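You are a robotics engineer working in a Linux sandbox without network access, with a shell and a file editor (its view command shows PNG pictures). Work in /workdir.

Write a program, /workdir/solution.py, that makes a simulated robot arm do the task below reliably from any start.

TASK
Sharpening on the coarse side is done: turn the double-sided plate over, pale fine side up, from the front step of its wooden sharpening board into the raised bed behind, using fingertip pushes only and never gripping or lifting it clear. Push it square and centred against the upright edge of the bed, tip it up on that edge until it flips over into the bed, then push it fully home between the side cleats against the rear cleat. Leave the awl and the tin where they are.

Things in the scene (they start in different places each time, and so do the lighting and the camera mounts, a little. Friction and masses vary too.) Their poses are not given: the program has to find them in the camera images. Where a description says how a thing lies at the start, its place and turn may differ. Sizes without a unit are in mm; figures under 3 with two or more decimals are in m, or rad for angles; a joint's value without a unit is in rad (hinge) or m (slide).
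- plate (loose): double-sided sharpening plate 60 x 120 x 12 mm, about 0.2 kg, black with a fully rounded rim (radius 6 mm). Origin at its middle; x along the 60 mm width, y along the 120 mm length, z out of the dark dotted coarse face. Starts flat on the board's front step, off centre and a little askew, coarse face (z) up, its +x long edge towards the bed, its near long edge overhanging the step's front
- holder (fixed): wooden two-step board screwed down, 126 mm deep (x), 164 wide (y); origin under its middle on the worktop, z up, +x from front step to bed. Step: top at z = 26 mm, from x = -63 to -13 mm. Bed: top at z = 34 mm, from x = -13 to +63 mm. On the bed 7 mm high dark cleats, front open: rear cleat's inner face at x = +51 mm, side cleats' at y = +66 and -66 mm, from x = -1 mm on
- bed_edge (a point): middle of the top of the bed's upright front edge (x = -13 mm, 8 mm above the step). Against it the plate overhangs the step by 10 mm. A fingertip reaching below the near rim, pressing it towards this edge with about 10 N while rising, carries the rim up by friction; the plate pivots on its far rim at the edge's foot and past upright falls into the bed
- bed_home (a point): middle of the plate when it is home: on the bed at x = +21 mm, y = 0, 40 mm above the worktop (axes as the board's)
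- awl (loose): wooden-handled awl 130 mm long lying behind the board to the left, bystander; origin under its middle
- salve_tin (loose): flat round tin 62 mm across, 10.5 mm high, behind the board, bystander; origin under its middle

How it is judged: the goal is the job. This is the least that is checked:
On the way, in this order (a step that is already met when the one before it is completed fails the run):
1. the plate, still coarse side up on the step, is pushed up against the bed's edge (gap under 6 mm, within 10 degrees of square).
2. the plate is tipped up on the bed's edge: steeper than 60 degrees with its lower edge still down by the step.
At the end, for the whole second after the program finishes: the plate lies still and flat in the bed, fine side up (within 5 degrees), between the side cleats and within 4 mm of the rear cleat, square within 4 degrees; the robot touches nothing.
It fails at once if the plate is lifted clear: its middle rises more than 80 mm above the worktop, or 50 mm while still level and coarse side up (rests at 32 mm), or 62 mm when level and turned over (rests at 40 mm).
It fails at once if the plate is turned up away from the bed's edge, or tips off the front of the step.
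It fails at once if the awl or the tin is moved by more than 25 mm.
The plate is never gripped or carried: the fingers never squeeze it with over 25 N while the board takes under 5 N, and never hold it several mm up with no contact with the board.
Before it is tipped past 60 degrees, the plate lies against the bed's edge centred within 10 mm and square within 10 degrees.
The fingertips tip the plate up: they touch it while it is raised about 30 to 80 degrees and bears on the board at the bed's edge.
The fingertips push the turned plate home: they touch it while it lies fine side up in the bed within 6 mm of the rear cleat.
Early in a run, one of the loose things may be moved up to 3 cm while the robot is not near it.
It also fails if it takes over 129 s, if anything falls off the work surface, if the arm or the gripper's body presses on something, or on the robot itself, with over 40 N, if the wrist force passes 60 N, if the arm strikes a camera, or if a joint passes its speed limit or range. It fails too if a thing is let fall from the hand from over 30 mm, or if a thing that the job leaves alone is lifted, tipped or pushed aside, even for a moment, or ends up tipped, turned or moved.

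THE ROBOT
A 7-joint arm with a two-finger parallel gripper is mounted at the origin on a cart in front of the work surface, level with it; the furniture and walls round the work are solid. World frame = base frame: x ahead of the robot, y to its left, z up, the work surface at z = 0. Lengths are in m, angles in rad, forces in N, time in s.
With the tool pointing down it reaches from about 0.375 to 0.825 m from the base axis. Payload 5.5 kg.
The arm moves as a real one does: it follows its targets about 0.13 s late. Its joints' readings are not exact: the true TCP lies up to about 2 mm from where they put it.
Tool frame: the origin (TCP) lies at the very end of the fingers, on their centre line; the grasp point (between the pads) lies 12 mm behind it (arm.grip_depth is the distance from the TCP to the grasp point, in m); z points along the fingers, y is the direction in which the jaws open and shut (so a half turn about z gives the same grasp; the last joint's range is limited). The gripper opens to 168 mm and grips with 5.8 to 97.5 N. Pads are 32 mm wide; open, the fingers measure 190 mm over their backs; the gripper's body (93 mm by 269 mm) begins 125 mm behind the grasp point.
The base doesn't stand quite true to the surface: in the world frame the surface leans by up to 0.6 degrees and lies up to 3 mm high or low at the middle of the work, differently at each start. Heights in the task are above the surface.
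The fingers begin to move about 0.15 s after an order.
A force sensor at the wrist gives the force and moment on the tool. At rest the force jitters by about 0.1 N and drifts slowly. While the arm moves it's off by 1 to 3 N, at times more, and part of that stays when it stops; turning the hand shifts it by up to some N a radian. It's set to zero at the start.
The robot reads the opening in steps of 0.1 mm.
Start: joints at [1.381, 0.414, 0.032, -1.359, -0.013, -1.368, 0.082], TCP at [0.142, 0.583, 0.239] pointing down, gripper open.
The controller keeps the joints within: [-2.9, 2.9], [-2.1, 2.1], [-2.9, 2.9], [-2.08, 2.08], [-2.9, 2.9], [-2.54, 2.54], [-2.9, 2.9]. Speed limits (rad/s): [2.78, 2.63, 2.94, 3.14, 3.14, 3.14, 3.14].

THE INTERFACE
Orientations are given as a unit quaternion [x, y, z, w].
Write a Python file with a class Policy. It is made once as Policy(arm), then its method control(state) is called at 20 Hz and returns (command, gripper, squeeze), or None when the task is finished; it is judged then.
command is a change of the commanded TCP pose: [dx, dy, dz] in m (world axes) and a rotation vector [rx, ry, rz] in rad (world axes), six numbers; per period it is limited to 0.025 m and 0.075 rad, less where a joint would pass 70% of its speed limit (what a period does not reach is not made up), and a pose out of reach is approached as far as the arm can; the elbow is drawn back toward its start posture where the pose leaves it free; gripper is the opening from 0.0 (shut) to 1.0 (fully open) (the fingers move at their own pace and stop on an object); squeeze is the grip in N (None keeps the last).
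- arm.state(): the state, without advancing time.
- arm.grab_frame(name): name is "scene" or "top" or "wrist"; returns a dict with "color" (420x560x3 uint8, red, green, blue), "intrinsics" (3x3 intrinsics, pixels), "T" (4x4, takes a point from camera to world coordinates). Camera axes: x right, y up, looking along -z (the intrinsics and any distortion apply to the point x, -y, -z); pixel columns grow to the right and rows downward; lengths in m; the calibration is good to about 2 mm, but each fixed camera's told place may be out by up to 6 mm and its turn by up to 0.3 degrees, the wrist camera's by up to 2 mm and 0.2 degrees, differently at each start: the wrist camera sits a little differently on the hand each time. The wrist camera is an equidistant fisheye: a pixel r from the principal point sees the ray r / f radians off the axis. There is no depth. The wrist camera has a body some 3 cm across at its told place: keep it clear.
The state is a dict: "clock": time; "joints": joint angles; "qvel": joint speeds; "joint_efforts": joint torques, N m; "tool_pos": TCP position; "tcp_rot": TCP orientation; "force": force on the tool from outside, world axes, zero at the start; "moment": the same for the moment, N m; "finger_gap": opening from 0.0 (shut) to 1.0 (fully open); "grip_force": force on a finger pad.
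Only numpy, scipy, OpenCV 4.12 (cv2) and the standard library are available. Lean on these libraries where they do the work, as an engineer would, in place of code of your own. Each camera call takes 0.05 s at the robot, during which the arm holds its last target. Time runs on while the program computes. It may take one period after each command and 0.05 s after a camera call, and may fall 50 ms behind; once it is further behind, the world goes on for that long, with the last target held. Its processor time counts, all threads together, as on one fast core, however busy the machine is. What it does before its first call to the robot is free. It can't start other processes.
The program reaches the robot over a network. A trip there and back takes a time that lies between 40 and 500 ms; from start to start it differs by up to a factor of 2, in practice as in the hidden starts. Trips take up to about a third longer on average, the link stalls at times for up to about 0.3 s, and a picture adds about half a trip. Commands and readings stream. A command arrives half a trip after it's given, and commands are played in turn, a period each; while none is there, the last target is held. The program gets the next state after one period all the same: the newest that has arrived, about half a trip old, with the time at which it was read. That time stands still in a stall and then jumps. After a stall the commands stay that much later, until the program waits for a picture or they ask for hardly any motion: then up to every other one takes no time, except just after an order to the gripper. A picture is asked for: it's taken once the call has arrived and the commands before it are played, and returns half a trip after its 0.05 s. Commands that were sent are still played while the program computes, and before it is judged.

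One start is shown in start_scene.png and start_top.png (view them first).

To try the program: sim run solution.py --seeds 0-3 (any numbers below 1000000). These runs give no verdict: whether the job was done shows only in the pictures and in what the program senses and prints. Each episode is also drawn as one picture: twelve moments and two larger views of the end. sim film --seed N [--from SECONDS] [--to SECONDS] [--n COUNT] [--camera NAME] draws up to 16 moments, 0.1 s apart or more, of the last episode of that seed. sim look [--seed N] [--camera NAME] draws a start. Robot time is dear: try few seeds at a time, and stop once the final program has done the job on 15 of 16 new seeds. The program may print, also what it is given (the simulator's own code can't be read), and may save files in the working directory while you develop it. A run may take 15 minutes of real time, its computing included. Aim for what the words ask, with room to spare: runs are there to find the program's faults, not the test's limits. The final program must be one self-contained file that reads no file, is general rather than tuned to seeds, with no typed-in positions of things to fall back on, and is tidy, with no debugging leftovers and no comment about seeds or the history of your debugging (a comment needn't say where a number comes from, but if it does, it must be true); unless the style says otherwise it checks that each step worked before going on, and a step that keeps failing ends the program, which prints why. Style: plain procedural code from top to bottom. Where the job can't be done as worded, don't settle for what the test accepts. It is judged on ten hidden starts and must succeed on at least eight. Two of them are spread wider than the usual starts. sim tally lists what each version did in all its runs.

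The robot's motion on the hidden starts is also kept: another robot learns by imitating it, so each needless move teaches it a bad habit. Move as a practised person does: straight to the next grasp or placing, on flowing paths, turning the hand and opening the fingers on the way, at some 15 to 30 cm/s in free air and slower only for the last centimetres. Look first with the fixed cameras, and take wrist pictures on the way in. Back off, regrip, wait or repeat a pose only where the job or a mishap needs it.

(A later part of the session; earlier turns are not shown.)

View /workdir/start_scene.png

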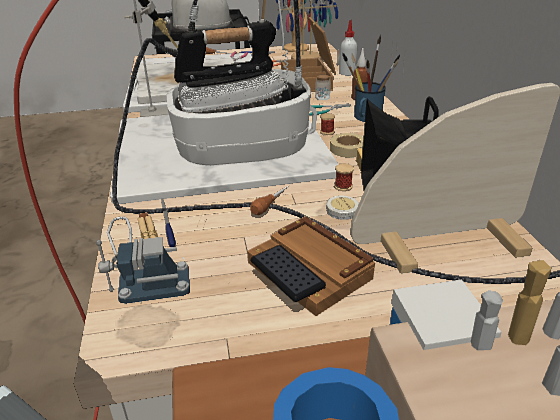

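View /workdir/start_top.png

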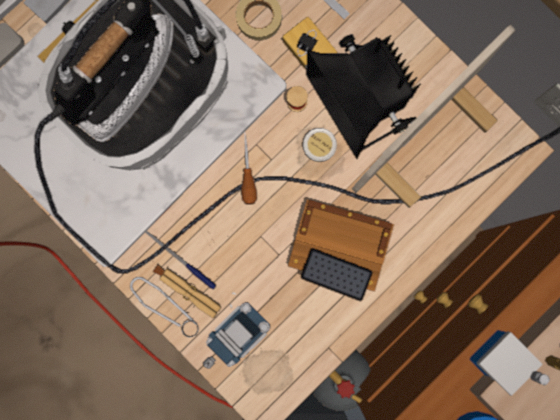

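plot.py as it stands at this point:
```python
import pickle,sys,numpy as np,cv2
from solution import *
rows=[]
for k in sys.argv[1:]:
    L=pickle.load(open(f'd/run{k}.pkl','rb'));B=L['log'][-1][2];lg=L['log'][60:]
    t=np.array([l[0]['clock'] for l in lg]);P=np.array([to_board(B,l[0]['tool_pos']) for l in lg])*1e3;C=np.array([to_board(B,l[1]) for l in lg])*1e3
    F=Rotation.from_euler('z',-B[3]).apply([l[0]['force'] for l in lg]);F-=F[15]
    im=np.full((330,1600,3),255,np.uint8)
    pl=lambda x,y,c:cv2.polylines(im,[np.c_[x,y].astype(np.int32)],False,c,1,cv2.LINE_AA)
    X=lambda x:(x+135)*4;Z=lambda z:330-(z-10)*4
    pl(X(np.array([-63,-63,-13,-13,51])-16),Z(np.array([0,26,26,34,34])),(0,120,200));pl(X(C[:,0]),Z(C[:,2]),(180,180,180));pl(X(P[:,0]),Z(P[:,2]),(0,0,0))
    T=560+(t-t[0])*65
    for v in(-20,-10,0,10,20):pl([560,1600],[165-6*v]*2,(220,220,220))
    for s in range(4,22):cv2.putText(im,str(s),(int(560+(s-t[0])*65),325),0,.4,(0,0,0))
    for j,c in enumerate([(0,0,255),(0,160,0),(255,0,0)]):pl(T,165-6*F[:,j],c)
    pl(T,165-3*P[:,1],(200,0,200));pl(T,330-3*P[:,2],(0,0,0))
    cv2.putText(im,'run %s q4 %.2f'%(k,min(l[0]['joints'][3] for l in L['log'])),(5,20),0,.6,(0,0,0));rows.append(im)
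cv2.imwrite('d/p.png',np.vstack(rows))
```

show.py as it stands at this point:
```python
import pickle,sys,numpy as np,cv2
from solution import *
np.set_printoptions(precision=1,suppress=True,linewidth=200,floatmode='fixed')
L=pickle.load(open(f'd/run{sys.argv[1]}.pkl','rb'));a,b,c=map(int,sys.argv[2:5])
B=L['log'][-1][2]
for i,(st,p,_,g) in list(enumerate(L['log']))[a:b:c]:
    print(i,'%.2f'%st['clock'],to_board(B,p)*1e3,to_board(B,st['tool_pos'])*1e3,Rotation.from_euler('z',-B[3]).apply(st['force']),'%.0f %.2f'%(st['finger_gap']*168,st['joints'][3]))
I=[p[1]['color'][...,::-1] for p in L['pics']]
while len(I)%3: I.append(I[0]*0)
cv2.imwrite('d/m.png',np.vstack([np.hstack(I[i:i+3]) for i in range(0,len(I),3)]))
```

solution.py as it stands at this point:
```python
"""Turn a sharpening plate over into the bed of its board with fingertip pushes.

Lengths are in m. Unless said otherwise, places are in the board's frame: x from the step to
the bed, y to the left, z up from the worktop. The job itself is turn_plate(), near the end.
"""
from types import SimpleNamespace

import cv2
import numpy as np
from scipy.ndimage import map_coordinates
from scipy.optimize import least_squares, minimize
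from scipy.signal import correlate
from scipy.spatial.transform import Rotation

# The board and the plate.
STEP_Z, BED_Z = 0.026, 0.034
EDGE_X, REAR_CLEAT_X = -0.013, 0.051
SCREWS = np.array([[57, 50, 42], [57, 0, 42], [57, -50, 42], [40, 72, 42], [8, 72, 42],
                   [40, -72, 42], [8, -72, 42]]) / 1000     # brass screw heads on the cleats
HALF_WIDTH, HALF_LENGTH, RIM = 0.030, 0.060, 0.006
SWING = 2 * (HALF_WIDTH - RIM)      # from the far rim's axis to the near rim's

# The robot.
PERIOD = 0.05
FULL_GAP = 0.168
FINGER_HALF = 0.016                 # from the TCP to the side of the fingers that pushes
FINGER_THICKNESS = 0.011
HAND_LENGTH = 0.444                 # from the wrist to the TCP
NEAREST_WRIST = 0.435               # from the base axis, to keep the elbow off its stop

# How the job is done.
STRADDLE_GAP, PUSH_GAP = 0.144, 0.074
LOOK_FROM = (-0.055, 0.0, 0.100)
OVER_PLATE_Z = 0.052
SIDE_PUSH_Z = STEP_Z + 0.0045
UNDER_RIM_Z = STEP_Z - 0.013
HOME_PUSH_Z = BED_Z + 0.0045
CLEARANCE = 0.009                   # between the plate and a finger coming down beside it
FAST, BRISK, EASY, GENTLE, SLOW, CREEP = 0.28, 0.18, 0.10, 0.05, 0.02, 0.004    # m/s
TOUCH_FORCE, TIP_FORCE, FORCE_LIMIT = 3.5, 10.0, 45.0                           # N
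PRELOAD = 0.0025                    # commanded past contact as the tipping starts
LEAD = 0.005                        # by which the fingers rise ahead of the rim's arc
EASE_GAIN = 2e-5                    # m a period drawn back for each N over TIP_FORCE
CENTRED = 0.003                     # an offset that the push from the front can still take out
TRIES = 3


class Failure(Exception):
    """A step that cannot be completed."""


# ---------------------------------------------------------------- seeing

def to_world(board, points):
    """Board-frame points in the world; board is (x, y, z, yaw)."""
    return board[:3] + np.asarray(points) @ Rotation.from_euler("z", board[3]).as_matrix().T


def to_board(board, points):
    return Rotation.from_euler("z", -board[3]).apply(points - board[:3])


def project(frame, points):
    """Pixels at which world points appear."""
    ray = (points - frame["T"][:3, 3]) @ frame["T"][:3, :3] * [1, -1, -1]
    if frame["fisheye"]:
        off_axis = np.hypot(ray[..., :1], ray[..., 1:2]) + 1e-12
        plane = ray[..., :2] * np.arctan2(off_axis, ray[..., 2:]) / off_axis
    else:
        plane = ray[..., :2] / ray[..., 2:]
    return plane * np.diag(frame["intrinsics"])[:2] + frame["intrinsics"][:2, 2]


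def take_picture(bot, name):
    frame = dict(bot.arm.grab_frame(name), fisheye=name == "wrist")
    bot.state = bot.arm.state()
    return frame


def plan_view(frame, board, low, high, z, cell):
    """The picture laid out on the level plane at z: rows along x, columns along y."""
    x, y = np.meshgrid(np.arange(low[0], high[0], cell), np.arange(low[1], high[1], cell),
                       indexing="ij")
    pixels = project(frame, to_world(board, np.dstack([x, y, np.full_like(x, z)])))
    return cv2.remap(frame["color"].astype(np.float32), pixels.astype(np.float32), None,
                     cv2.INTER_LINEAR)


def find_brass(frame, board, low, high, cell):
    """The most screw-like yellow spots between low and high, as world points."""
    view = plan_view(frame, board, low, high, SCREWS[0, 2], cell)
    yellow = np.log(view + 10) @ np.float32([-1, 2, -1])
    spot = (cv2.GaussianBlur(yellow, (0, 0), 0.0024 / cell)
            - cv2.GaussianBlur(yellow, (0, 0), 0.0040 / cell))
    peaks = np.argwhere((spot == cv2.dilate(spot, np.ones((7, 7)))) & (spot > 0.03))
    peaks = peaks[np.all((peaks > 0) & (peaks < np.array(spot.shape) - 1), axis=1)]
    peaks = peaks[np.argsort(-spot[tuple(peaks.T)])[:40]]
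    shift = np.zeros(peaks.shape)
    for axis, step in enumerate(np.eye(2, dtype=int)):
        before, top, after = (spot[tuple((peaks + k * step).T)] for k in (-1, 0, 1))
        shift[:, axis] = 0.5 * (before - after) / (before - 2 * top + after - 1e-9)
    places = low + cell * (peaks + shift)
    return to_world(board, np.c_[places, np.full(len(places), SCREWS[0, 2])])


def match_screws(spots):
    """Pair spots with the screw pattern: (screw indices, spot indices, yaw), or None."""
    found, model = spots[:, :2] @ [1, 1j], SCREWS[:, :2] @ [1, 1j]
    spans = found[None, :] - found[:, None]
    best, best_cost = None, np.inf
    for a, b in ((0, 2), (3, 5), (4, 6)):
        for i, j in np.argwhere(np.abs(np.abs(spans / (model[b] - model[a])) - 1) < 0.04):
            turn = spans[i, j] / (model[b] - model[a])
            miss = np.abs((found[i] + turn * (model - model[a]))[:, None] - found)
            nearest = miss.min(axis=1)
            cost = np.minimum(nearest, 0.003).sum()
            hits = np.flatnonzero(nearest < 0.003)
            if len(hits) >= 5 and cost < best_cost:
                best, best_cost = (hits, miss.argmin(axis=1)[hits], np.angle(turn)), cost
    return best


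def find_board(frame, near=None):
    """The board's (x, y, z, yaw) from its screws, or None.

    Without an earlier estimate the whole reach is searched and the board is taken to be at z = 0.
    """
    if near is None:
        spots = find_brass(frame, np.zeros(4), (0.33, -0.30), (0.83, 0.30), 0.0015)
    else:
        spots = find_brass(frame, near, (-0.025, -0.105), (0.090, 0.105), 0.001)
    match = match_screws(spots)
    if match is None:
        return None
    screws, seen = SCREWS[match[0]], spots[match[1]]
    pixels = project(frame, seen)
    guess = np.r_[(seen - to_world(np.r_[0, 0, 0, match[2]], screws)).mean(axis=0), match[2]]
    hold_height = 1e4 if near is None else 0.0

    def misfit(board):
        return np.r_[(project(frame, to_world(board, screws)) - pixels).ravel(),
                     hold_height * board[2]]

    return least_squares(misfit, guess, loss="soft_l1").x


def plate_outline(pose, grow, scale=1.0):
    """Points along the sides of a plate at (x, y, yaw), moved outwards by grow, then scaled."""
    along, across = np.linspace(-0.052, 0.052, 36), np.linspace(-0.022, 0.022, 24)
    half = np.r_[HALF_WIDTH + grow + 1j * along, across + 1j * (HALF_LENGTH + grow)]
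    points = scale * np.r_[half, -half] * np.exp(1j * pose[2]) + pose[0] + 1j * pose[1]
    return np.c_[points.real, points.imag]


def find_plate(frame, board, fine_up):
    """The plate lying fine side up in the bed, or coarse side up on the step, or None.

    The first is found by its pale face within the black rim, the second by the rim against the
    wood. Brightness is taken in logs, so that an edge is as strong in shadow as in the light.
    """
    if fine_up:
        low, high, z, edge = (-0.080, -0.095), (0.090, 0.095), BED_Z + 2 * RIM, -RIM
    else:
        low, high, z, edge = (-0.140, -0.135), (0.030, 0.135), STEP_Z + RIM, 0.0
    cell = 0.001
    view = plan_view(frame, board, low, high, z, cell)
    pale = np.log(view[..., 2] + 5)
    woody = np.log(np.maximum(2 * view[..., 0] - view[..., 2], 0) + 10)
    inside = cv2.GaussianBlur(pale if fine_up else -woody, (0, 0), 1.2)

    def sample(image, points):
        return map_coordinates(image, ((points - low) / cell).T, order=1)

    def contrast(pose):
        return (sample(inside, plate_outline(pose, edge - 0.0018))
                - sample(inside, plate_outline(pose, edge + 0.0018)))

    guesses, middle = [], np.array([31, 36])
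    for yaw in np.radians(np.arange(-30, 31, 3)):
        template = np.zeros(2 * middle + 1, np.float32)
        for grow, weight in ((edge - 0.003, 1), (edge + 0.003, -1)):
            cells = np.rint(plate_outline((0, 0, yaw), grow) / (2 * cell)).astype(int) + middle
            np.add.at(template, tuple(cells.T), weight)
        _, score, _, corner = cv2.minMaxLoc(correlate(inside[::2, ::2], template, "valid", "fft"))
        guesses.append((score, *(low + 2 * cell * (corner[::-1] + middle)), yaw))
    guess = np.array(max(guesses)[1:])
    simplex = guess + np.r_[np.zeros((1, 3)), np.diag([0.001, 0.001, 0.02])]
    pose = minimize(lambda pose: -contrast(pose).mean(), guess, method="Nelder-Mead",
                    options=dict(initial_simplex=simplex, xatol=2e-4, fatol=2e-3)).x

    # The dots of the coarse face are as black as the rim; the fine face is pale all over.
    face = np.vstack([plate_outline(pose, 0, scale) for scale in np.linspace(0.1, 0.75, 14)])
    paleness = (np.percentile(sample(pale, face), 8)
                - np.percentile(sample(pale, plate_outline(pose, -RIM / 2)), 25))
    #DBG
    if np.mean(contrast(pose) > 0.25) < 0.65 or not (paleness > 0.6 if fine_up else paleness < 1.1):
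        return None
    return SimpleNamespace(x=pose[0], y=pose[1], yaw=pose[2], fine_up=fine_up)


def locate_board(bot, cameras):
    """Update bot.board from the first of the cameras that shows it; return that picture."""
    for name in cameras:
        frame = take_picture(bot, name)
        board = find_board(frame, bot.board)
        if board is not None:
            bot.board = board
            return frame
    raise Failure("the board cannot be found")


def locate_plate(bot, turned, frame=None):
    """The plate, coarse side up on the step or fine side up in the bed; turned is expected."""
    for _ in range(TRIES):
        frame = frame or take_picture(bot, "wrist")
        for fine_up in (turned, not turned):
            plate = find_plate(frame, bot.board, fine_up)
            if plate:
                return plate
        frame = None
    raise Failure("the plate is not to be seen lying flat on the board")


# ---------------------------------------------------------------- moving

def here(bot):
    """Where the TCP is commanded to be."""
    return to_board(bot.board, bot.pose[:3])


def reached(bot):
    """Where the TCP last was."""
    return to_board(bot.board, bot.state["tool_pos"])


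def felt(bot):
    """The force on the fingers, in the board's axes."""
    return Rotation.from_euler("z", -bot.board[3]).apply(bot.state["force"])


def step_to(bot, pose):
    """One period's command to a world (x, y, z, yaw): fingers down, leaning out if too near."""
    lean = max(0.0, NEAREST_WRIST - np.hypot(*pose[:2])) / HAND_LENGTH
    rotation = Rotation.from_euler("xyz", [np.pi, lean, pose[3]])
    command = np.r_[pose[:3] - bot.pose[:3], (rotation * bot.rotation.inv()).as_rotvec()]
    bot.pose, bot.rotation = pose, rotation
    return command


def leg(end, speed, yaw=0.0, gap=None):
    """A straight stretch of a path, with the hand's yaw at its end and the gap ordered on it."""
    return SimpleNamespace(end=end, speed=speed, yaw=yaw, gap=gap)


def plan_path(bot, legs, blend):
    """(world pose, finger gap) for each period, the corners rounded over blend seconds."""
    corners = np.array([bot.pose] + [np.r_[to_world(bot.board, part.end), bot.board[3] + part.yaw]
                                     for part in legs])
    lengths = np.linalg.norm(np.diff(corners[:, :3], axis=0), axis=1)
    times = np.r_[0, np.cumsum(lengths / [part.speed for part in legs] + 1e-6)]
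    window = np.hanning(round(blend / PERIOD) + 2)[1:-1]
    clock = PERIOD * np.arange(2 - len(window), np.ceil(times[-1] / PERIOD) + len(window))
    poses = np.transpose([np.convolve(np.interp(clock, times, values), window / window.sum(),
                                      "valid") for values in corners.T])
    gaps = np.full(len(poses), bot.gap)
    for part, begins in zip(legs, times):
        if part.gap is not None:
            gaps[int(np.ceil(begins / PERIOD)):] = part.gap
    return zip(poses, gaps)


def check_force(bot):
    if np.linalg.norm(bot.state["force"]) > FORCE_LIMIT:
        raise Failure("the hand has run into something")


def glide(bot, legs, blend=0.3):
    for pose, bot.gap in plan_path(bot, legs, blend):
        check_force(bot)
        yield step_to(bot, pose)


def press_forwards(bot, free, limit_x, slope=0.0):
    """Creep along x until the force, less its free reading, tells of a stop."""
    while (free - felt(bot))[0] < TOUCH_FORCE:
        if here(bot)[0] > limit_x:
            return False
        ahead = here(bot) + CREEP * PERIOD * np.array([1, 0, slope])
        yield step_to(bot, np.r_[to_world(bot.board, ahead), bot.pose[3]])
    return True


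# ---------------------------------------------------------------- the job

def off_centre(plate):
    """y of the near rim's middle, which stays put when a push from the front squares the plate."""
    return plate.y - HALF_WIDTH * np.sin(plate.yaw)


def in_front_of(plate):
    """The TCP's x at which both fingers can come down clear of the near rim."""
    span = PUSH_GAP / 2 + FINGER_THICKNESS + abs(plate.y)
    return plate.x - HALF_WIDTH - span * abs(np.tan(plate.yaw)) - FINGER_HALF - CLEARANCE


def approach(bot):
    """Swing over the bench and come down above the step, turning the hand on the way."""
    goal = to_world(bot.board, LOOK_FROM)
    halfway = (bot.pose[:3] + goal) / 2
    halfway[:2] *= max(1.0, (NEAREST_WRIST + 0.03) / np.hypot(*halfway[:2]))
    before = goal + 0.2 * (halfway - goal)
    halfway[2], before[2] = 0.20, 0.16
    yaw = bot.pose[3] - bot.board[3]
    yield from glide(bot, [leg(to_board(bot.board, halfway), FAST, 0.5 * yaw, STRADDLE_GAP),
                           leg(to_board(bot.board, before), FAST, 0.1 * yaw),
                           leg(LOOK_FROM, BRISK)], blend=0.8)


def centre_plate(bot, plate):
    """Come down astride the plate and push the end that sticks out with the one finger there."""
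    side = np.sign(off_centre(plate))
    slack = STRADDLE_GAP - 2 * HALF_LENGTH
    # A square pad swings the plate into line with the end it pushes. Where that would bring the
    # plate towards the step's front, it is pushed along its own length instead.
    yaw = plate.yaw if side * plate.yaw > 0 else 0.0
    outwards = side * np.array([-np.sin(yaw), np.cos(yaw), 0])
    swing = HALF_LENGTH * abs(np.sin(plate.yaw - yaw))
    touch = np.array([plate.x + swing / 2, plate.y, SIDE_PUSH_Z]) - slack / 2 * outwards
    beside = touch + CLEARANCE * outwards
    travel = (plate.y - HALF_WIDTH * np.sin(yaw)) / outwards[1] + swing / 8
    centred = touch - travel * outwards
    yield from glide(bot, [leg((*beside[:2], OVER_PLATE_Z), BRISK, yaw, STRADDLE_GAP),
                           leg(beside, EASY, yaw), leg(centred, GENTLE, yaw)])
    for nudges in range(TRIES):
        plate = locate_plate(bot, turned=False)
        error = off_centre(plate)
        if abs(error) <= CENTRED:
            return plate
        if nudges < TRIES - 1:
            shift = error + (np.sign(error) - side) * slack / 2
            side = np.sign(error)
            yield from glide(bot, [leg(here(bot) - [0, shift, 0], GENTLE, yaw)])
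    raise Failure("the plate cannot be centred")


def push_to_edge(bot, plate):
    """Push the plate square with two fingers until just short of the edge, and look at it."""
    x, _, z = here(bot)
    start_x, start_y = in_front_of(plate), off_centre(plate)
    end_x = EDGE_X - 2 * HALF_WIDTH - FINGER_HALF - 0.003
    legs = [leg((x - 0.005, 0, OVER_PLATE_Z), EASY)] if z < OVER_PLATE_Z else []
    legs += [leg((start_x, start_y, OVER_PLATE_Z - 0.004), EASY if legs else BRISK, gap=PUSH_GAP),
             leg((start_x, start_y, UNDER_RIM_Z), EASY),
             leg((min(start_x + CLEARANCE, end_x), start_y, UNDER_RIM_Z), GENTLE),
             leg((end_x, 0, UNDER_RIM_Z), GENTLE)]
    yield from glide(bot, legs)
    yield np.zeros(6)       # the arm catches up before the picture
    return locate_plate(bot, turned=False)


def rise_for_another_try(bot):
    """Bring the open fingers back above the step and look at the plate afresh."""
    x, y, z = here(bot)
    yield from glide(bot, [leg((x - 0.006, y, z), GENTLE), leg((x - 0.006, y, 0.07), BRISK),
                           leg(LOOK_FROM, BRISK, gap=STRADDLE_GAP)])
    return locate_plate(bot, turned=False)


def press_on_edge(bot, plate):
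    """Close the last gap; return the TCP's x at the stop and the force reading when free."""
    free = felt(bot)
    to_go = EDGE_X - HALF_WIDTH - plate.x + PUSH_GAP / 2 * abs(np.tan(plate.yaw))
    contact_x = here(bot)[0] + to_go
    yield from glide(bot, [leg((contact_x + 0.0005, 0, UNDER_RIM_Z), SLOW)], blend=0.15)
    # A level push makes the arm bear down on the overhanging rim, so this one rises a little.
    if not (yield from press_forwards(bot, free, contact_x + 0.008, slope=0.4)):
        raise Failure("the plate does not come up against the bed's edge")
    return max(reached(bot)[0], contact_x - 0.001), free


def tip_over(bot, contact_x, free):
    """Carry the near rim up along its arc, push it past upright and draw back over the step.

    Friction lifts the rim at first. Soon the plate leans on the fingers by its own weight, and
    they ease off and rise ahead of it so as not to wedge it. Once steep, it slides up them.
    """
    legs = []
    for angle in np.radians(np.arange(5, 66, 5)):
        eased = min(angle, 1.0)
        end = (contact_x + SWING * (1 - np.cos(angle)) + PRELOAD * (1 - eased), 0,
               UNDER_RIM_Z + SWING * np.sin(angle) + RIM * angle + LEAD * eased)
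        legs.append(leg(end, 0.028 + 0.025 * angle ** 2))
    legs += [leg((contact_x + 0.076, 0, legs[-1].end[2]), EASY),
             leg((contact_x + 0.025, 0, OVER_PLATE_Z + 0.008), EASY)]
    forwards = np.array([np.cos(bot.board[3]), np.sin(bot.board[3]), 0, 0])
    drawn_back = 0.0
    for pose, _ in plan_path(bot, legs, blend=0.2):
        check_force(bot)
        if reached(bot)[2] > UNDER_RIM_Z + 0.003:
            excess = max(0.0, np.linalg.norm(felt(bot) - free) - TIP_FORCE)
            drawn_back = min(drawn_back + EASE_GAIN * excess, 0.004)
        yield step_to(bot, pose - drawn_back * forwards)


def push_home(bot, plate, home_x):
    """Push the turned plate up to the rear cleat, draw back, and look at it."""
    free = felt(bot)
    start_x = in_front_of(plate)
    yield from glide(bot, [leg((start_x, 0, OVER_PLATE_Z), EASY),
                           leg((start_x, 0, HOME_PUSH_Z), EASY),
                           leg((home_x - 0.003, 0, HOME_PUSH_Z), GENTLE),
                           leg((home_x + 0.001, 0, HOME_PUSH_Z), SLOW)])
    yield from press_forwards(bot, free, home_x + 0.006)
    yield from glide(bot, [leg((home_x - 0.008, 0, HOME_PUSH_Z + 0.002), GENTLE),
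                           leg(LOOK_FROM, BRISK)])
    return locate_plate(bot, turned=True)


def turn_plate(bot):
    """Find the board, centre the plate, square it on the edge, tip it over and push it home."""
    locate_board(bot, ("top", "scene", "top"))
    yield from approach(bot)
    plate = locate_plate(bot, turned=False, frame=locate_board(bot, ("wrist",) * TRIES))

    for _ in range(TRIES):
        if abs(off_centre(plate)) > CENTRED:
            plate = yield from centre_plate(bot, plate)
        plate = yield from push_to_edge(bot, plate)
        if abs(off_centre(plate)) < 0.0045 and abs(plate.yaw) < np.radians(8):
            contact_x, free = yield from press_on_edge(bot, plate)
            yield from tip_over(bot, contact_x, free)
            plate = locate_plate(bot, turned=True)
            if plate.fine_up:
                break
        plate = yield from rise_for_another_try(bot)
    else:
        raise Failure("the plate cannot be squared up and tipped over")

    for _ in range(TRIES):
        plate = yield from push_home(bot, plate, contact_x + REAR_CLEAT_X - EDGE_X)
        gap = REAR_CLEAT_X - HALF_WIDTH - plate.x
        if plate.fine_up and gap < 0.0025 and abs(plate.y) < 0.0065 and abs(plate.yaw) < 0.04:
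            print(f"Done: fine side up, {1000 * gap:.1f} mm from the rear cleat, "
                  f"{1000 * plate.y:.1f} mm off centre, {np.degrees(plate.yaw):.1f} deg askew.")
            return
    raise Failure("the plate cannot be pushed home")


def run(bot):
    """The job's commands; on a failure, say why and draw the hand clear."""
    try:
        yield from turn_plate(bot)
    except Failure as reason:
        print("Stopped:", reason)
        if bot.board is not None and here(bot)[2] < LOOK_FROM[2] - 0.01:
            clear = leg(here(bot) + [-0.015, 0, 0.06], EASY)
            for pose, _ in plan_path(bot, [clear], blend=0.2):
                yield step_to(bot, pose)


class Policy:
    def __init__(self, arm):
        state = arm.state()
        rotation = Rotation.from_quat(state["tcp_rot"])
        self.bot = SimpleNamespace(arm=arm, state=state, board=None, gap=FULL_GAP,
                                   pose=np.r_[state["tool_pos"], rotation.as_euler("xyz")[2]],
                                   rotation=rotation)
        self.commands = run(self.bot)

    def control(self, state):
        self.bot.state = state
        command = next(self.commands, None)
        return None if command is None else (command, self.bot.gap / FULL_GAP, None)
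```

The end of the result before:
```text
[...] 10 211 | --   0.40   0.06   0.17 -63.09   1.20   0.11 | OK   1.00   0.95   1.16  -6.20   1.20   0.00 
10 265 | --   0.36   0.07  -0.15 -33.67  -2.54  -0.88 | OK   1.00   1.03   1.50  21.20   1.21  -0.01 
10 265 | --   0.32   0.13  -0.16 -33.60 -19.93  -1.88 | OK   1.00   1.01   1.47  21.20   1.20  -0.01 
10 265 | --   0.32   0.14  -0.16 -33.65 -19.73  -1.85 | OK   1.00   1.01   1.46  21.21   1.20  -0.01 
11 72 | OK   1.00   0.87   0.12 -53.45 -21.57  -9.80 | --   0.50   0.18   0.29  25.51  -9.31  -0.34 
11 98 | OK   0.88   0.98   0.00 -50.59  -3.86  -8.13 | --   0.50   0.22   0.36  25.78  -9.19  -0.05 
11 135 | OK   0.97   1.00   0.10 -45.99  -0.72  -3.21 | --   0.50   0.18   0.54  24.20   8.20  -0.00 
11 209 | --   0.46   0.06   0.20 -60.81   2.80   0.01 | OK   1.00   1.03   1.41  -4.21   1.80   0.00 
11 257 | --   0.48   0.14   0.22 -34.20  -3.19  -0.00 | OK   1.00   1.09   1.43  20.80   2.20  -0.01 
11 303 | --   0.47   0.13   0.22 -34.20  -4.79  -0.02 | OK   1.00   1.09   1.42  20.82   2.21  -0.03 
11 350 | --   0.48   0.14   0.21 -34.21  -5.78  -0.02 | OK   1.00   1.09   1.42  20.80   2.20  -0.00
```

```bash
cd /workdir; python3 - <<'E'
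s=open('solution.py').read()
a='''    #DBG
    if np.mean(contrast(pose) > 0.25) < 0.65 or not (paleness > 0.6 if fine_up else paleness < 1.1):
'''
assert a in s
s=s.replace(a,'''    if np.mean(contrast(pose) > 0.25) < 0.72 or (fine_up and paleness < 0.7):
''')
open('solution.py','w').write(s)
E
cat solution.py tail.py > dev.py; for s in 101 103 7; do sim run dev.py --seeds $s; done; python3 plot.py 12 13 14
```

View /workdir/d/p.png

```text
seed 101: ran (16.31 s)
  peaks (forces smoothed over 0.04 s; joint_speed as a share of its limit): {'wrist_N': 19.56, 'joint_speed': 0.21}
  printed:
    0 board [530.2 -64.7   0.   -4.9]
    74 board [526.4 -63.   -3.3  -4.9]
    74 plate (array([-56.5,  25.4,  -7.5]), False, np.int64(0))
    104 plate (array([-50.8,  -0.1,  -2.1]), False, np.int64(0))
    139 plate (array([-49.7,  -1. ,  -0.6]), False, np.int64(0))
    208 plate (array([-6.2,  0.2, -0. ]), True, np.int64(0))
    256 plate (array([21.2,  0.2,  0. ]), True, np.int64(0))
    Done: fine side up, -0.2 mm from the rear cleat, 0.2 mm off centre, 0.0 deg askew.
    log 12
seed 101 drawn, picture: /workdir/pics/film_24_101.png
1 run
seed 103: ran (17.99 s)
  peaks (forces smoothed over 0.04 s; joint_speed as a share of its limit): {'wrist_N': 17.56, 'joint_speed': 0.2}
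  printed:
    0 board [527.8  -9.4  -0.    2.1]
    70 board [524.1 -20.2  -4.9   1.9]
    70 plate (array([-53.9, -23.8,  -3.3]), False, np.int64(0))
    99 plate (array([-52.3,  -2.1,  -3.4]), False, np.int64(0))
    135 plate (array([-48.9,   0.1,  -0.4]), False, np.int64(0))
    209 plate (array([-4.2,  1.2,  0. ]), True, np.int64(0))
    260 plate (array([21.2,  1.2, -0. ]), True, np.int64(0))
    Done: fine side up, -0.2 mm from the rear cleat, 1.2 mm off centre, -0.0 deg askew.
    log 13
seed 103 drawn, picture: /workdir/pics/film_25_103.png
1 run
seed 7: ran (17.77 s)
  peaks (forces smoothed over 0.04 s; joint_speed as a share of its limit): {'wrist_N': 22.56, 'joint_speed': 0.19}
  printed:
    0 board [504.6 -55.7  -0.  -14.2]
    72 board [500.4 -53.3  -1.6 -14.3]
    72 plate (array([-57. ,  22.7,  -1.3]), False, np.int64(0))
    101 plate (array([-55.2,   1.8,   0. ]), False, np.int64(0))
    137 plate (array([-48.5,   0.7,   0.4]), False, np.int64(0))
    208 plate (array([-5.2, -0.8,  0. ]), True, np.int64(0))
    259 plate (array([21.2,  0.8, -0. ]), True, np.int64(0))
    Done: fine side up, -0.2 mm from the rear cleat, 0.8 mm off centre, -0.0 deg askew.
    log 14
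seed 7 drawn, picture: /workdir/pics/film_26_7.png
1 run
```

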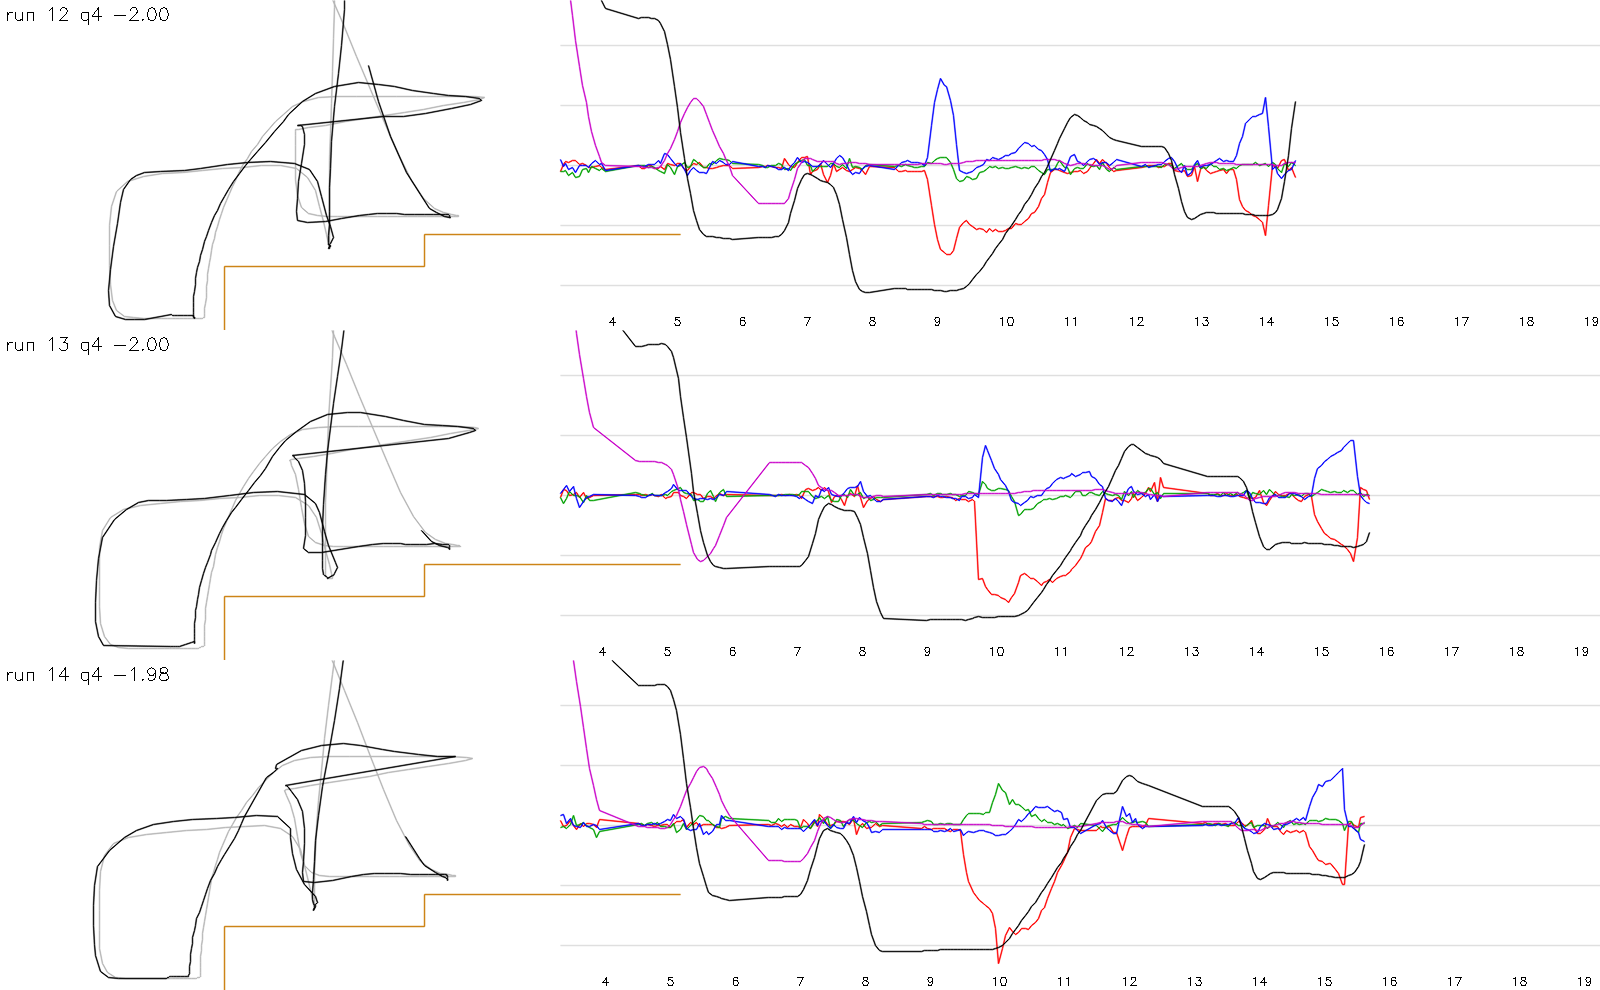

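```bash
cd /workdir; python3 show.py 14 176 206 1; sim run solution.py --seeds 200-207 | grep -v drawn
```

```text
176 10.82 [-76.9  -0.0  51.4] [-83.7  -0.8  33.8] [-13.9  -0.5   3.0] 74 -1.96
177 10.87 [-75.8  -0.0  53.2] [-83.1  -0.8  35.5] [-12.4  -1.0   3.2] 74 -1.96
178 10.93 [-74.7  -0.0  55.0] [-82.3  -0.8  37.4] [-10.8  -0.9   2.6] 74 -1.96
179 10.97 [-73.3  -0.0  56.8] [-81.5  -0.8  39.1] [-9.6 -1.3  2.4] 74 -1.96
180 11.03 [-71.9  -0.0  58.7] [-80.6  -0.8  40.8] [-8.0 -1.2  2.5] 74 -1.95
181 11.07 [-70.3  -0.0  60.6] [-79.7  -0.8  42.5] [-7.0 -1.4  2.1] 74 -1.95
182 11.12 [-68.5   0.0  62.5] [-78.8  -0.7  44.0] [-6.4 -1.2  1.0] 74 -1.95
183 11.17 [-66.6  -0.0  64.3] [-77.7  -0.7  45.8] [-4.8 -1.9  1.1] 74 -1.95
184 11.22 [-64.3  -0.0  66.1] [-76.3  -0.7  47.9] [-2.3 -1.8 -0.4] 74 -1.95
185 11.28 [-61.4  -0.0  67.4] [-75.3  -0.7  49.8] [-0.7 -1.5 -0.3] 74 -1.95
186 11.32 [-57.4  -0.0  68.1] [-74.5  -0.5  51.7] [-0.9 -1.8 -0.8] 74 -1.94
187 11.37 [-52.7  -0.0  68.3] [-74.0  -0.4  53.3] [-1.2 -1.2 -1.4] 74 -1.94
188 11.37 [-47.7  -0.0  68.3] [-74.0  -0.4  53.3] [-1.2 -1.2 -1.4] 74 -1.94
189 11.37 [-42.7  -0.0  68.3] [-74.0  -0.4  53.3] [-1.2 -1.2 -1.4] 74 -1.94
190 11.37 [-37.7  -0.0  68.3] [-74.0  -0.4  53.3] [-1.2 -1.2 -1.4] 74 -1.94
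191 11.37 [-32.7  -0.0  68.3] [-74.0  -0.4  53.3] [-1.2 -1.2 -1.4] 74 -1.94
192 11.62 [-27.7  -0.0  68.3] [-68.3   0.5  63.0] [-1.2 -1.4  0.1] 74 -1.93
193 11.68 [-22.7  -0.0  68.3] [-66.7   0.7  64.5] [-0.5 -2.1  0.3] 74 -1.93
194 11.72 [-18.5  -0.0  68.2] [-65.8   0.9  65.1] [-0.6 -2.4  0.7] 74 -1.93
195 11.78 [-16.8  -0.0  68.0] [-65.6   0.9  65.4] [-0.6 -1.6 -0.3] 74 -1.92
196 11.82 [-18.7  -0.0  67.4] [-65.8   0.9  65.4] [-0.5 -1.5 -0.8] 74 -1.92
197 11.88 [-23.0  -0.0  66.7] [-66.1   1.0  65.5] [-1.4 -1.2 -1.3] 74 -1.92
198 11.93 [-27.9  -0.0  65.9] [-65.8   1.1  66.3] [-1.5 -1.3 -1.3] 74 -1.92
199 11.93 [-32.9  -0.0  65.1] [-65.8   1.1  66.3] [-1.5 -1.3 -1.3] 74 -1.92
200 12.03 [-37.8  -0.0  64.3] [-59.7   1.0  69.9] [-4.4 -0.2  3.2] 74 -1.91
201 12.07 [-42.7  -0.0  63.5] [-54.6   0.6  71.2] [-2.0 -0.8  1.5] 74 -1.90
202 12.12 [-47.7  -0.0  62.6] [-49.2   0.4  71.5] [-0.6 -1.2  2.0] 74 -1.88
203 12.17 [-52.6  -0.0  61.8] [-44.9   0.3  71.2] [-0.4 -1.0  0.6] 74 -1.87
204 12.22 [-57.4  -0.0  61.1] [-39.5   0.2  70.2] [-0.4 -0.8  1.2] 74 -1.86
205 12.26 [-61.3  -0.0  60.4] [-36.5   0.1  69.6] [-0.4 -1.0  0.2] 74 -1.85
seed 200: ran (17.01 s, 0.06 s of it while the program computed)
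  peaks (forces smoothed over 0.04 s; joint_speed as a share of its limit): {'wrist_N': 18.84, 'joint_speed': 0.19}
  printed:
    Done: fine side up, 0.2 mm from the rear cleat, -1.8 mm off centre, 0.0 deg askew.
seed 201: ran (17.27 s, 0.06 s of it while the program computed)
  peaks (forces smoothed over 0.04 s; joint_speed as a share of its limit): {'wrist_N': 12.52, 'joint_speed': 0.2}
  printed:
    Done: fine side up, 0.1 mm from the rear cleat, -0.2 mm off centre, -0.1 deg askew.
seed 202: ran (18.27 s, 0.06 s of it while the program computed)
  peaks (forces smoothed over 0.04 s; joint_speed as a share of its limit): {'wrist_N': 14.71, 'joint_speed': 0.21}
  printed:
    Done: fine side up, -0.2 mm from the rear cleat, 2.1 mm off centre, -0.0 deg askew.
seed 203: ran (8.23 s)
  peaks (forces smoothed over 0.04 s; joint_speed as a share of its limit): {'wrist_N': 44.9, 'joint_speed': 0.2}
  printed:
    Stopped: the hand has run into something
seed 204: ran (16.69 s)
  peaks (forces smoothed over 0.04 s; joint_speed as a share of its limit): {'wrist_N': 18.44, 'joint_speed': 0.19}
  printed:
    Done: fine side up, 0.2 mm from the rear cleat, 1.8 mm off centre, 0.0 deg askew.
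seed 205: ran (17.7 s, 0.06 s of it while the program computed)
  peaks (forces smoothed over 0.04 s; joint_speed as a share of its limit): {'wrist_N': 14.61, 'joint_speed': 0.22}
  printed:
    Done: fine side up, -0.2 mm from the rear cleat, 2.2 mm off centre, -0.0 deg askew.
seed 206: ran (16.43 s, 0.06 s of it while the program computed)
  peaks (forces smoothed over 0.04 s; joint_speed as a share of its limit): {'wrist_N': 17.24, 'joint_speed': 0.19}
  printed:
    Done: fine side up, 0.2 mm from the rear cleat, 1.8 mm off centre, 0.0 deg askew.
seed 207: ran (17.87 s, 0.06 s of it while the program computed)
  peaks (forces smoothed over 0.04 s; joint_speed as a share of its limit): {'wrist_N': 12.25, 'joint_speed': 0.2}
  printed:
    Done: fine side up, 0.1 mm from the rear cleat, -1.8 mm off centre, -0.1 deg askew.
8 run
```

```bash
cd /workdir; sim run dev.py --seeds 203; python3 show.py 15 66 130 1; sim film --seed 203 --from 4.5 --to 6.5 --n 12
```

View /workdir/d/m.png

```text
seed 203: ran (8.23 s)
  peaks (forces smoothed over 0.04 s; joint_speed as a share of its limit): {'wrist_N': 44.9, 'joint_speed': 0.2}
  printed:
    0 board [554.5 -12.2   0.  -14. ]
    70 board [553.4 -18.3  -1.7 -14.3]
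    70 plate (array([-56.7,  21.7,  -6.6]), False, np.int64(0))
    Stopped: the hand has run into something
    log 15
seed 203 drawn, picture: /workdir/pics/film_35_203.png
1 run
66 3.67 [-55.7   6.1 102.0] [-83.8  31.8 138.4] [-0.1  1.8  0.6] 144 -1.74
67 3.73 [-55.5   5.9 101.8] [-78.6  25.7 132.2] [ 1.5  1.7 -0.6] 144 -1.74
68 3.79 [-55.5   5.8 101.7] [-73.9  20.3 126.2] [ 1.2  1.4 -0.4] 144 -1.74
69 3.84 [-55.5   5.8 101.7] [-70.2  16.1 121.4] [-0.4  1.0 -0.6] 144 -1.74
70 3.88 [-55.4   5.9 101.3] [-67.4  13.0 117.7] [0.1 0.4 0.6] 144 -1.74
71 4.53 [-55.3   6.4  99.3] [-54.4   7.2 102.2] [-0.3  1.0  0.0] 144 -1.74
72 4.56 [-55.2   7.6  94.9] [-54.6   7.0 102.3] [-0.1  1.2 -0.1] 144 -1.74
73 4.62 [-54.8   9.3  88.2] [-54.9   6.9 102.3] [-0.3  1.4 -0.1] 144 -1.74
74 4.67 [-54.5  11.5  80.0] [-55.1   6.8 102.3] [-0.6  1.4  0.0] 144 -1.74
75 4.72 [-54.1  13.7  71.3] [-55.2   6.7 102.3] [-0.3  1.3 -0.2] 144 -1.74
76 4.77 [-53.7  15.7  63.0] [-55.2   6.7 102.3] [-0.1  1.1 -0.3] 144 -1.74
77 4.81 [-53.5  17.3  55.4] [-55.3   6.6 102.3] [-0.1  1.2  0.2] 144 -1.74
78 4.88 [-53.3  18.2  48.9] [-55.4   6.5 102.3] [-0.4  1.3 -0.1] 144 -1.74
79 4.92 [-53.2  18.7  43.2] [-55.3   6.2 102.2] [-0.4  0.9  0.1] 144 -1.74
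80 4.97 [-53.2  18.6  38.3] [-55.0   5.8 101.9] [-0.1  0.7  0.9] 144 -1.74
81 5.03 [-53.2  18.0  34.5] [-54.4   6.3 100.8] [-0.1 -0.1  0.5] 144 -1.74
82 5.06 [-53.2  16.8  31.9] [-53.8   7.1  99.5] [-0.1 -0.1  0.9] 144 -1.74
83 5.12 [-53.2  14.9  30.8] [-52.6   9.2  95.3] [-0.4  1.5  1.7] 144 -1.75
84 5.17 [-53.2  12.5  30.5] [-51.9  11.2  87.9] [0.4 1.3 2.3] 144 -1.76
85 5.22 [-53.2  10.0  30.5] [-51.8  12.5  81.0] [0.8 0.5 1.8] 144 -1.76
86 5.27 [-53.2   7.5  30.5] [-52.1  14.1  72.1] [-0.1  1.3  0.3] 144 -1.77
87 5.31 [-53.2   5.0  30.5] [-52.5  15.5  64.8] [-0.5  1.2  0.5] 144 -1.78
88 5.38 [-53.2   2.5  30.5] [-53.0  17.2  54.2] [-0.1  2.1  0.0] 144 -1.78
89 5.42 [-53.2   0.0  30.5] [-53.3  17.9  48.6] [0.2 2.1 0.8] 144 -1.79
90 5.47 [-53.2  -2.5  30.5] [-53.4  18.3  41.9] [0.4 1.8 0.2] 144 -1.79
91 5.52 [-53.2  -5.0  30.5] [-53.5  18.0  38.1] [ 0.0  1.9 -1.1] 144 -1.80
92 5.58 [-53.2  -7.4  30.5] [-53.6  17.0  34.2] [-1.1  1.6 -0.6] 144 -1.80
93 5.62 [-53.2  -9.6  30.5] [-53.7  15.8  32.4] [-0.4  1.7 -0.9] 144 -1.80
94 5.67 [-53.2 -11.3  30.5] [-53.7  13.8  31.1] [-0.5  1.6 -0.4] 144 -1.81
95 5.72 [-53.2 -12.4  30.5] [-53.9  11.5  30.3] [-0.1  1.5 -0.4] 144 -1.81
96 5.77 [-53.4 -12.4  31.2] [-53.8  10.6  30.1] [-10.8  44.9  48.9] 144 -1.81
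97 5.83 [-54.0 -12.4  33.6] [-53.4   9.9  30.4] [-3.2 10.1  9.3] 144 -1.81
98 5.87 [-55.0 -12.4  37.8] [-53.1   7.6  30.4] [-0.5  6.6  5.1] 144 -1.81
99 5.92 [-56.2 -12.4  42.6] [-52.9   4.0  30.3] [-0.6 17.0 17.5] 144 -1.82
100 5.97 [-57.5 -12.4  47.5] [-52.7   1.4  30.4] [-0.6  6.7  3.9] 144 -1.82
101 6.03 [-58.7 -12.4  52.3] [-53.0  -2.2  30.3] [-1.1  2.4  0.7] 144 -1.82
102 6.07 [-59.9 -12.4  57.2] [-53.2  -4.6  30.2] [-0.8 13.9 13.3] 144 -1.82
103 6.11 [-61.1 -12.4  62.0] [-53.1  -6.2  30.2] [-0.5  9.6  7.3] 144 -1.82
104 6.17 [-62.3 -12.4  66.9] [-53.3  -9.6  30.2] [0.3 2.3 0.8] 144 -1.83
105 6.22 [-63.5 -12.4  71.7] [-53.7 -11.6  30.2] [-0.8  1.2  0.0] 144 -1.83
106 6.27 [-64.7 -12.4  76.6] [-53.8 -12.6  30.5] [-0.9  1.3 -0.8] 144 -1.83
107 6.31 [-66.0 -12.4  81.4] [-53.4 -12.9  31.4] [-1.1  1.2 -1.3] 144 -1.83
108 6.38 [-67.1 -12.4  85.9] [-53.5 -13.2  35.0] [ 0.6  2.4 -1.1] 144 -1.83
109 6.42 [-67.8 -12.4  88.9] [-55.0 -13.7  39.1] [-0.3  0.1 -1.3] 144 -1.83
110 6.46 [-68.2 -12.4  90.3] [-56.1 -13.6  42.4] [-0.1  0.3 -1.3] 144 -1.83
111 6.52 [-68.2 -12.4  90.5] [-57.8 -13.0  48.5] [ 0.4  0.2 -0.3] 144 -1.83
112 6.58 [-68.2 -12.4  90.5] [-59.8 -12.0  54.6] [ 0.3  1.5 -0.0] 144 -1.83
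picture: /workdir/pics/part_2_203.png
```

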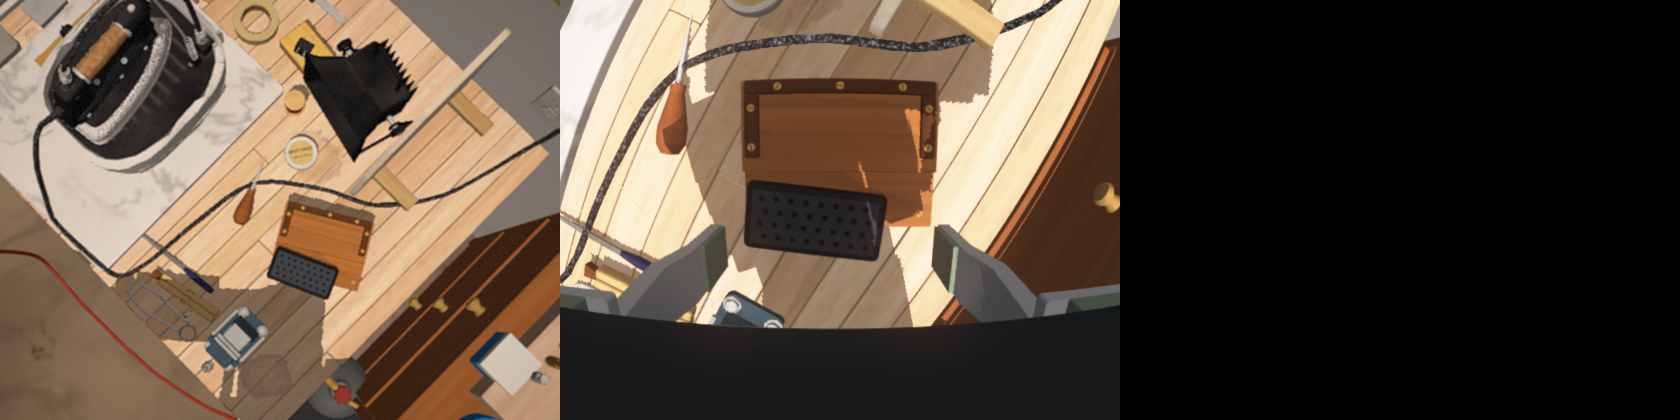

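```bash
cd /workdir; cat > t4.py <<'E'
import pickle,sys,numpy as np
from solution import *
np.set_printoptions(precision=2,suppress=True,linewidth=200)
strips=[]
for k in range(1,16):
  L=pickle.load(open(f'd/run{k}.pkl','rb'));b=L['log'][-1][2]
  n,f,i,_=L['pics'][1]; st=L['log'][i+4][0]; r=Rotation.from_quat(st['tcp_rot'])
  # told mount from a still picture
  f2=L['pics'][min(2,len(L['pics'])-1)];s2=L['log'][f2[2]+2][0];r2=Rotation.from_quat(s2['tcp_rot'])
  m=r2.inv().apply(f2[1]['T'][:3,3]-s2['tool_pos']);e=(r2.inv()*Rotation.from_matrix(f2[1]['T'][:3,:3])).as_euler('xyz',degrees=True)
  T=np.eye(4);T[:3,:3]=Rotation.from_euler('xyz',[166.75,0.03,90.07],degrees=True).as_matrix();T[:3,3]=[.081,.0034,-.2368]
  g=dict(f,T=T);gap=L['log'][i][0]['finger_gap']*.168;out=[]
  for s in(1,-1):
    d=np.arange(-.005,.0051,.0001);x=np.linspace(-.011,.011,23)
    P=np.stack(np.broadcast_arrays(x[:,None],s*(gap/2+d[None]),0*d[None]),-1)
    v=cv2.remap(np.log(f['color'].astype('f')+10),project(g,P).astype('f'),None,cv2.INTER_LINEAR)
    from scipy.ndimage import gaussian_filter1d as G
    sc=np.linalg.norm(G(v,4,axis=1,order=1),axis=2).mean(0);out.append(d[sc.argmax()]*1e3)
  print(k,m*1e3,e,'gap %.1f'%(gap*1e3),np.array(out),'spread %.2f side %.2f'%(sum(out),(out[0]-out[1])/2),'z %.1f'%(b[2]*1e3))
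E
python3 t4.py
```

```text
1 [  80.69    3.37 -236.42] [166.64   0.02  90.06] gap 144.1 [-1.8  1.7] spread -0.10 side -1.75 z -2.1
2 [  80.71    3.37 -236.61] [166.67   0.01  90.06] gap 144.1 [-0.4  0.6] spread 0.20 side -0.50 z -4.1
3 [  80.88    3.62 -236.52] [166.72   0.02  90.22] gap 144.1 [-0.2 -0.1] spread -0.30 side -0.05 z -3.6
4 [  80.88    3.55 -236.93] [166.8   -0.05  90.17] gap 144.1 [-1.  -0.1] spread -1.10 side -0.45 z -0.5
5 [  80.59    3.7  -236.46] [166.66   0.01  90.1 ] gap 144.1 [-0.4 -0.2] spread -0.60 side -0.10 z -4.3
6 [  80.78    2.97 -235.67] [166.64  -0.01  90.24] gap 144.1 [0.4 0.4] spread 0.80 side 0.00 z 1.5
7 [  80.94    2.17 -236.65] [166.73   0.01  90.09] gap 144.1 [-1.   0.9] spread -0.10 side -0.95 z -1.5
8 [  80.61    2.42 -236.74] [166.74  -0.04  90.19] gap 144.1 [ 0.5 -0.4] spread 0.10 side 0.45 z -1.7
9 [  80.91    2.64 -236.1 ] [166.69   0.03  90.15] gap 144.1 [-0.2  0.4] spread 0.20 side -0.30 z -3.3
10 [  80.98    4.19 -236.65] [166.74  -0.01  90.05] gap 144.1 [ 0.4 -0.6] spread -0.20 side 0.50 z -4.9
11 [  80.88    4.51 -237.06] [166.77  -0.05  90.11] gap 144.1 [-0.5  0.6] spread 0.10 side -0.55 z -2.2
12 [  80.91    2.64 -236.1 ] [166.69   0.03  90.15] gap 144.1 [-0.2  0.4] spread 0.20 side -0.30 z -3.3
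13 [  80.98    4.19 -236.65] [166.74  -0.01  90.05] gap 144.1 [ 0.4 -0.6] spread -0.20 side 0.50 z -4.9
14 [  80.95    2.85 -236.67] [166.73   0.02  90.1 ] gap 144.1 [-1.   0.9] spread -0.10 side -0.95 z -1.6
15 [  80.08    3.82 -237.12] [166.71  -0.07  90.15] gap 144.1 [-0.8 -0.6] spread -1.40 side -0.10 z -1.7
```

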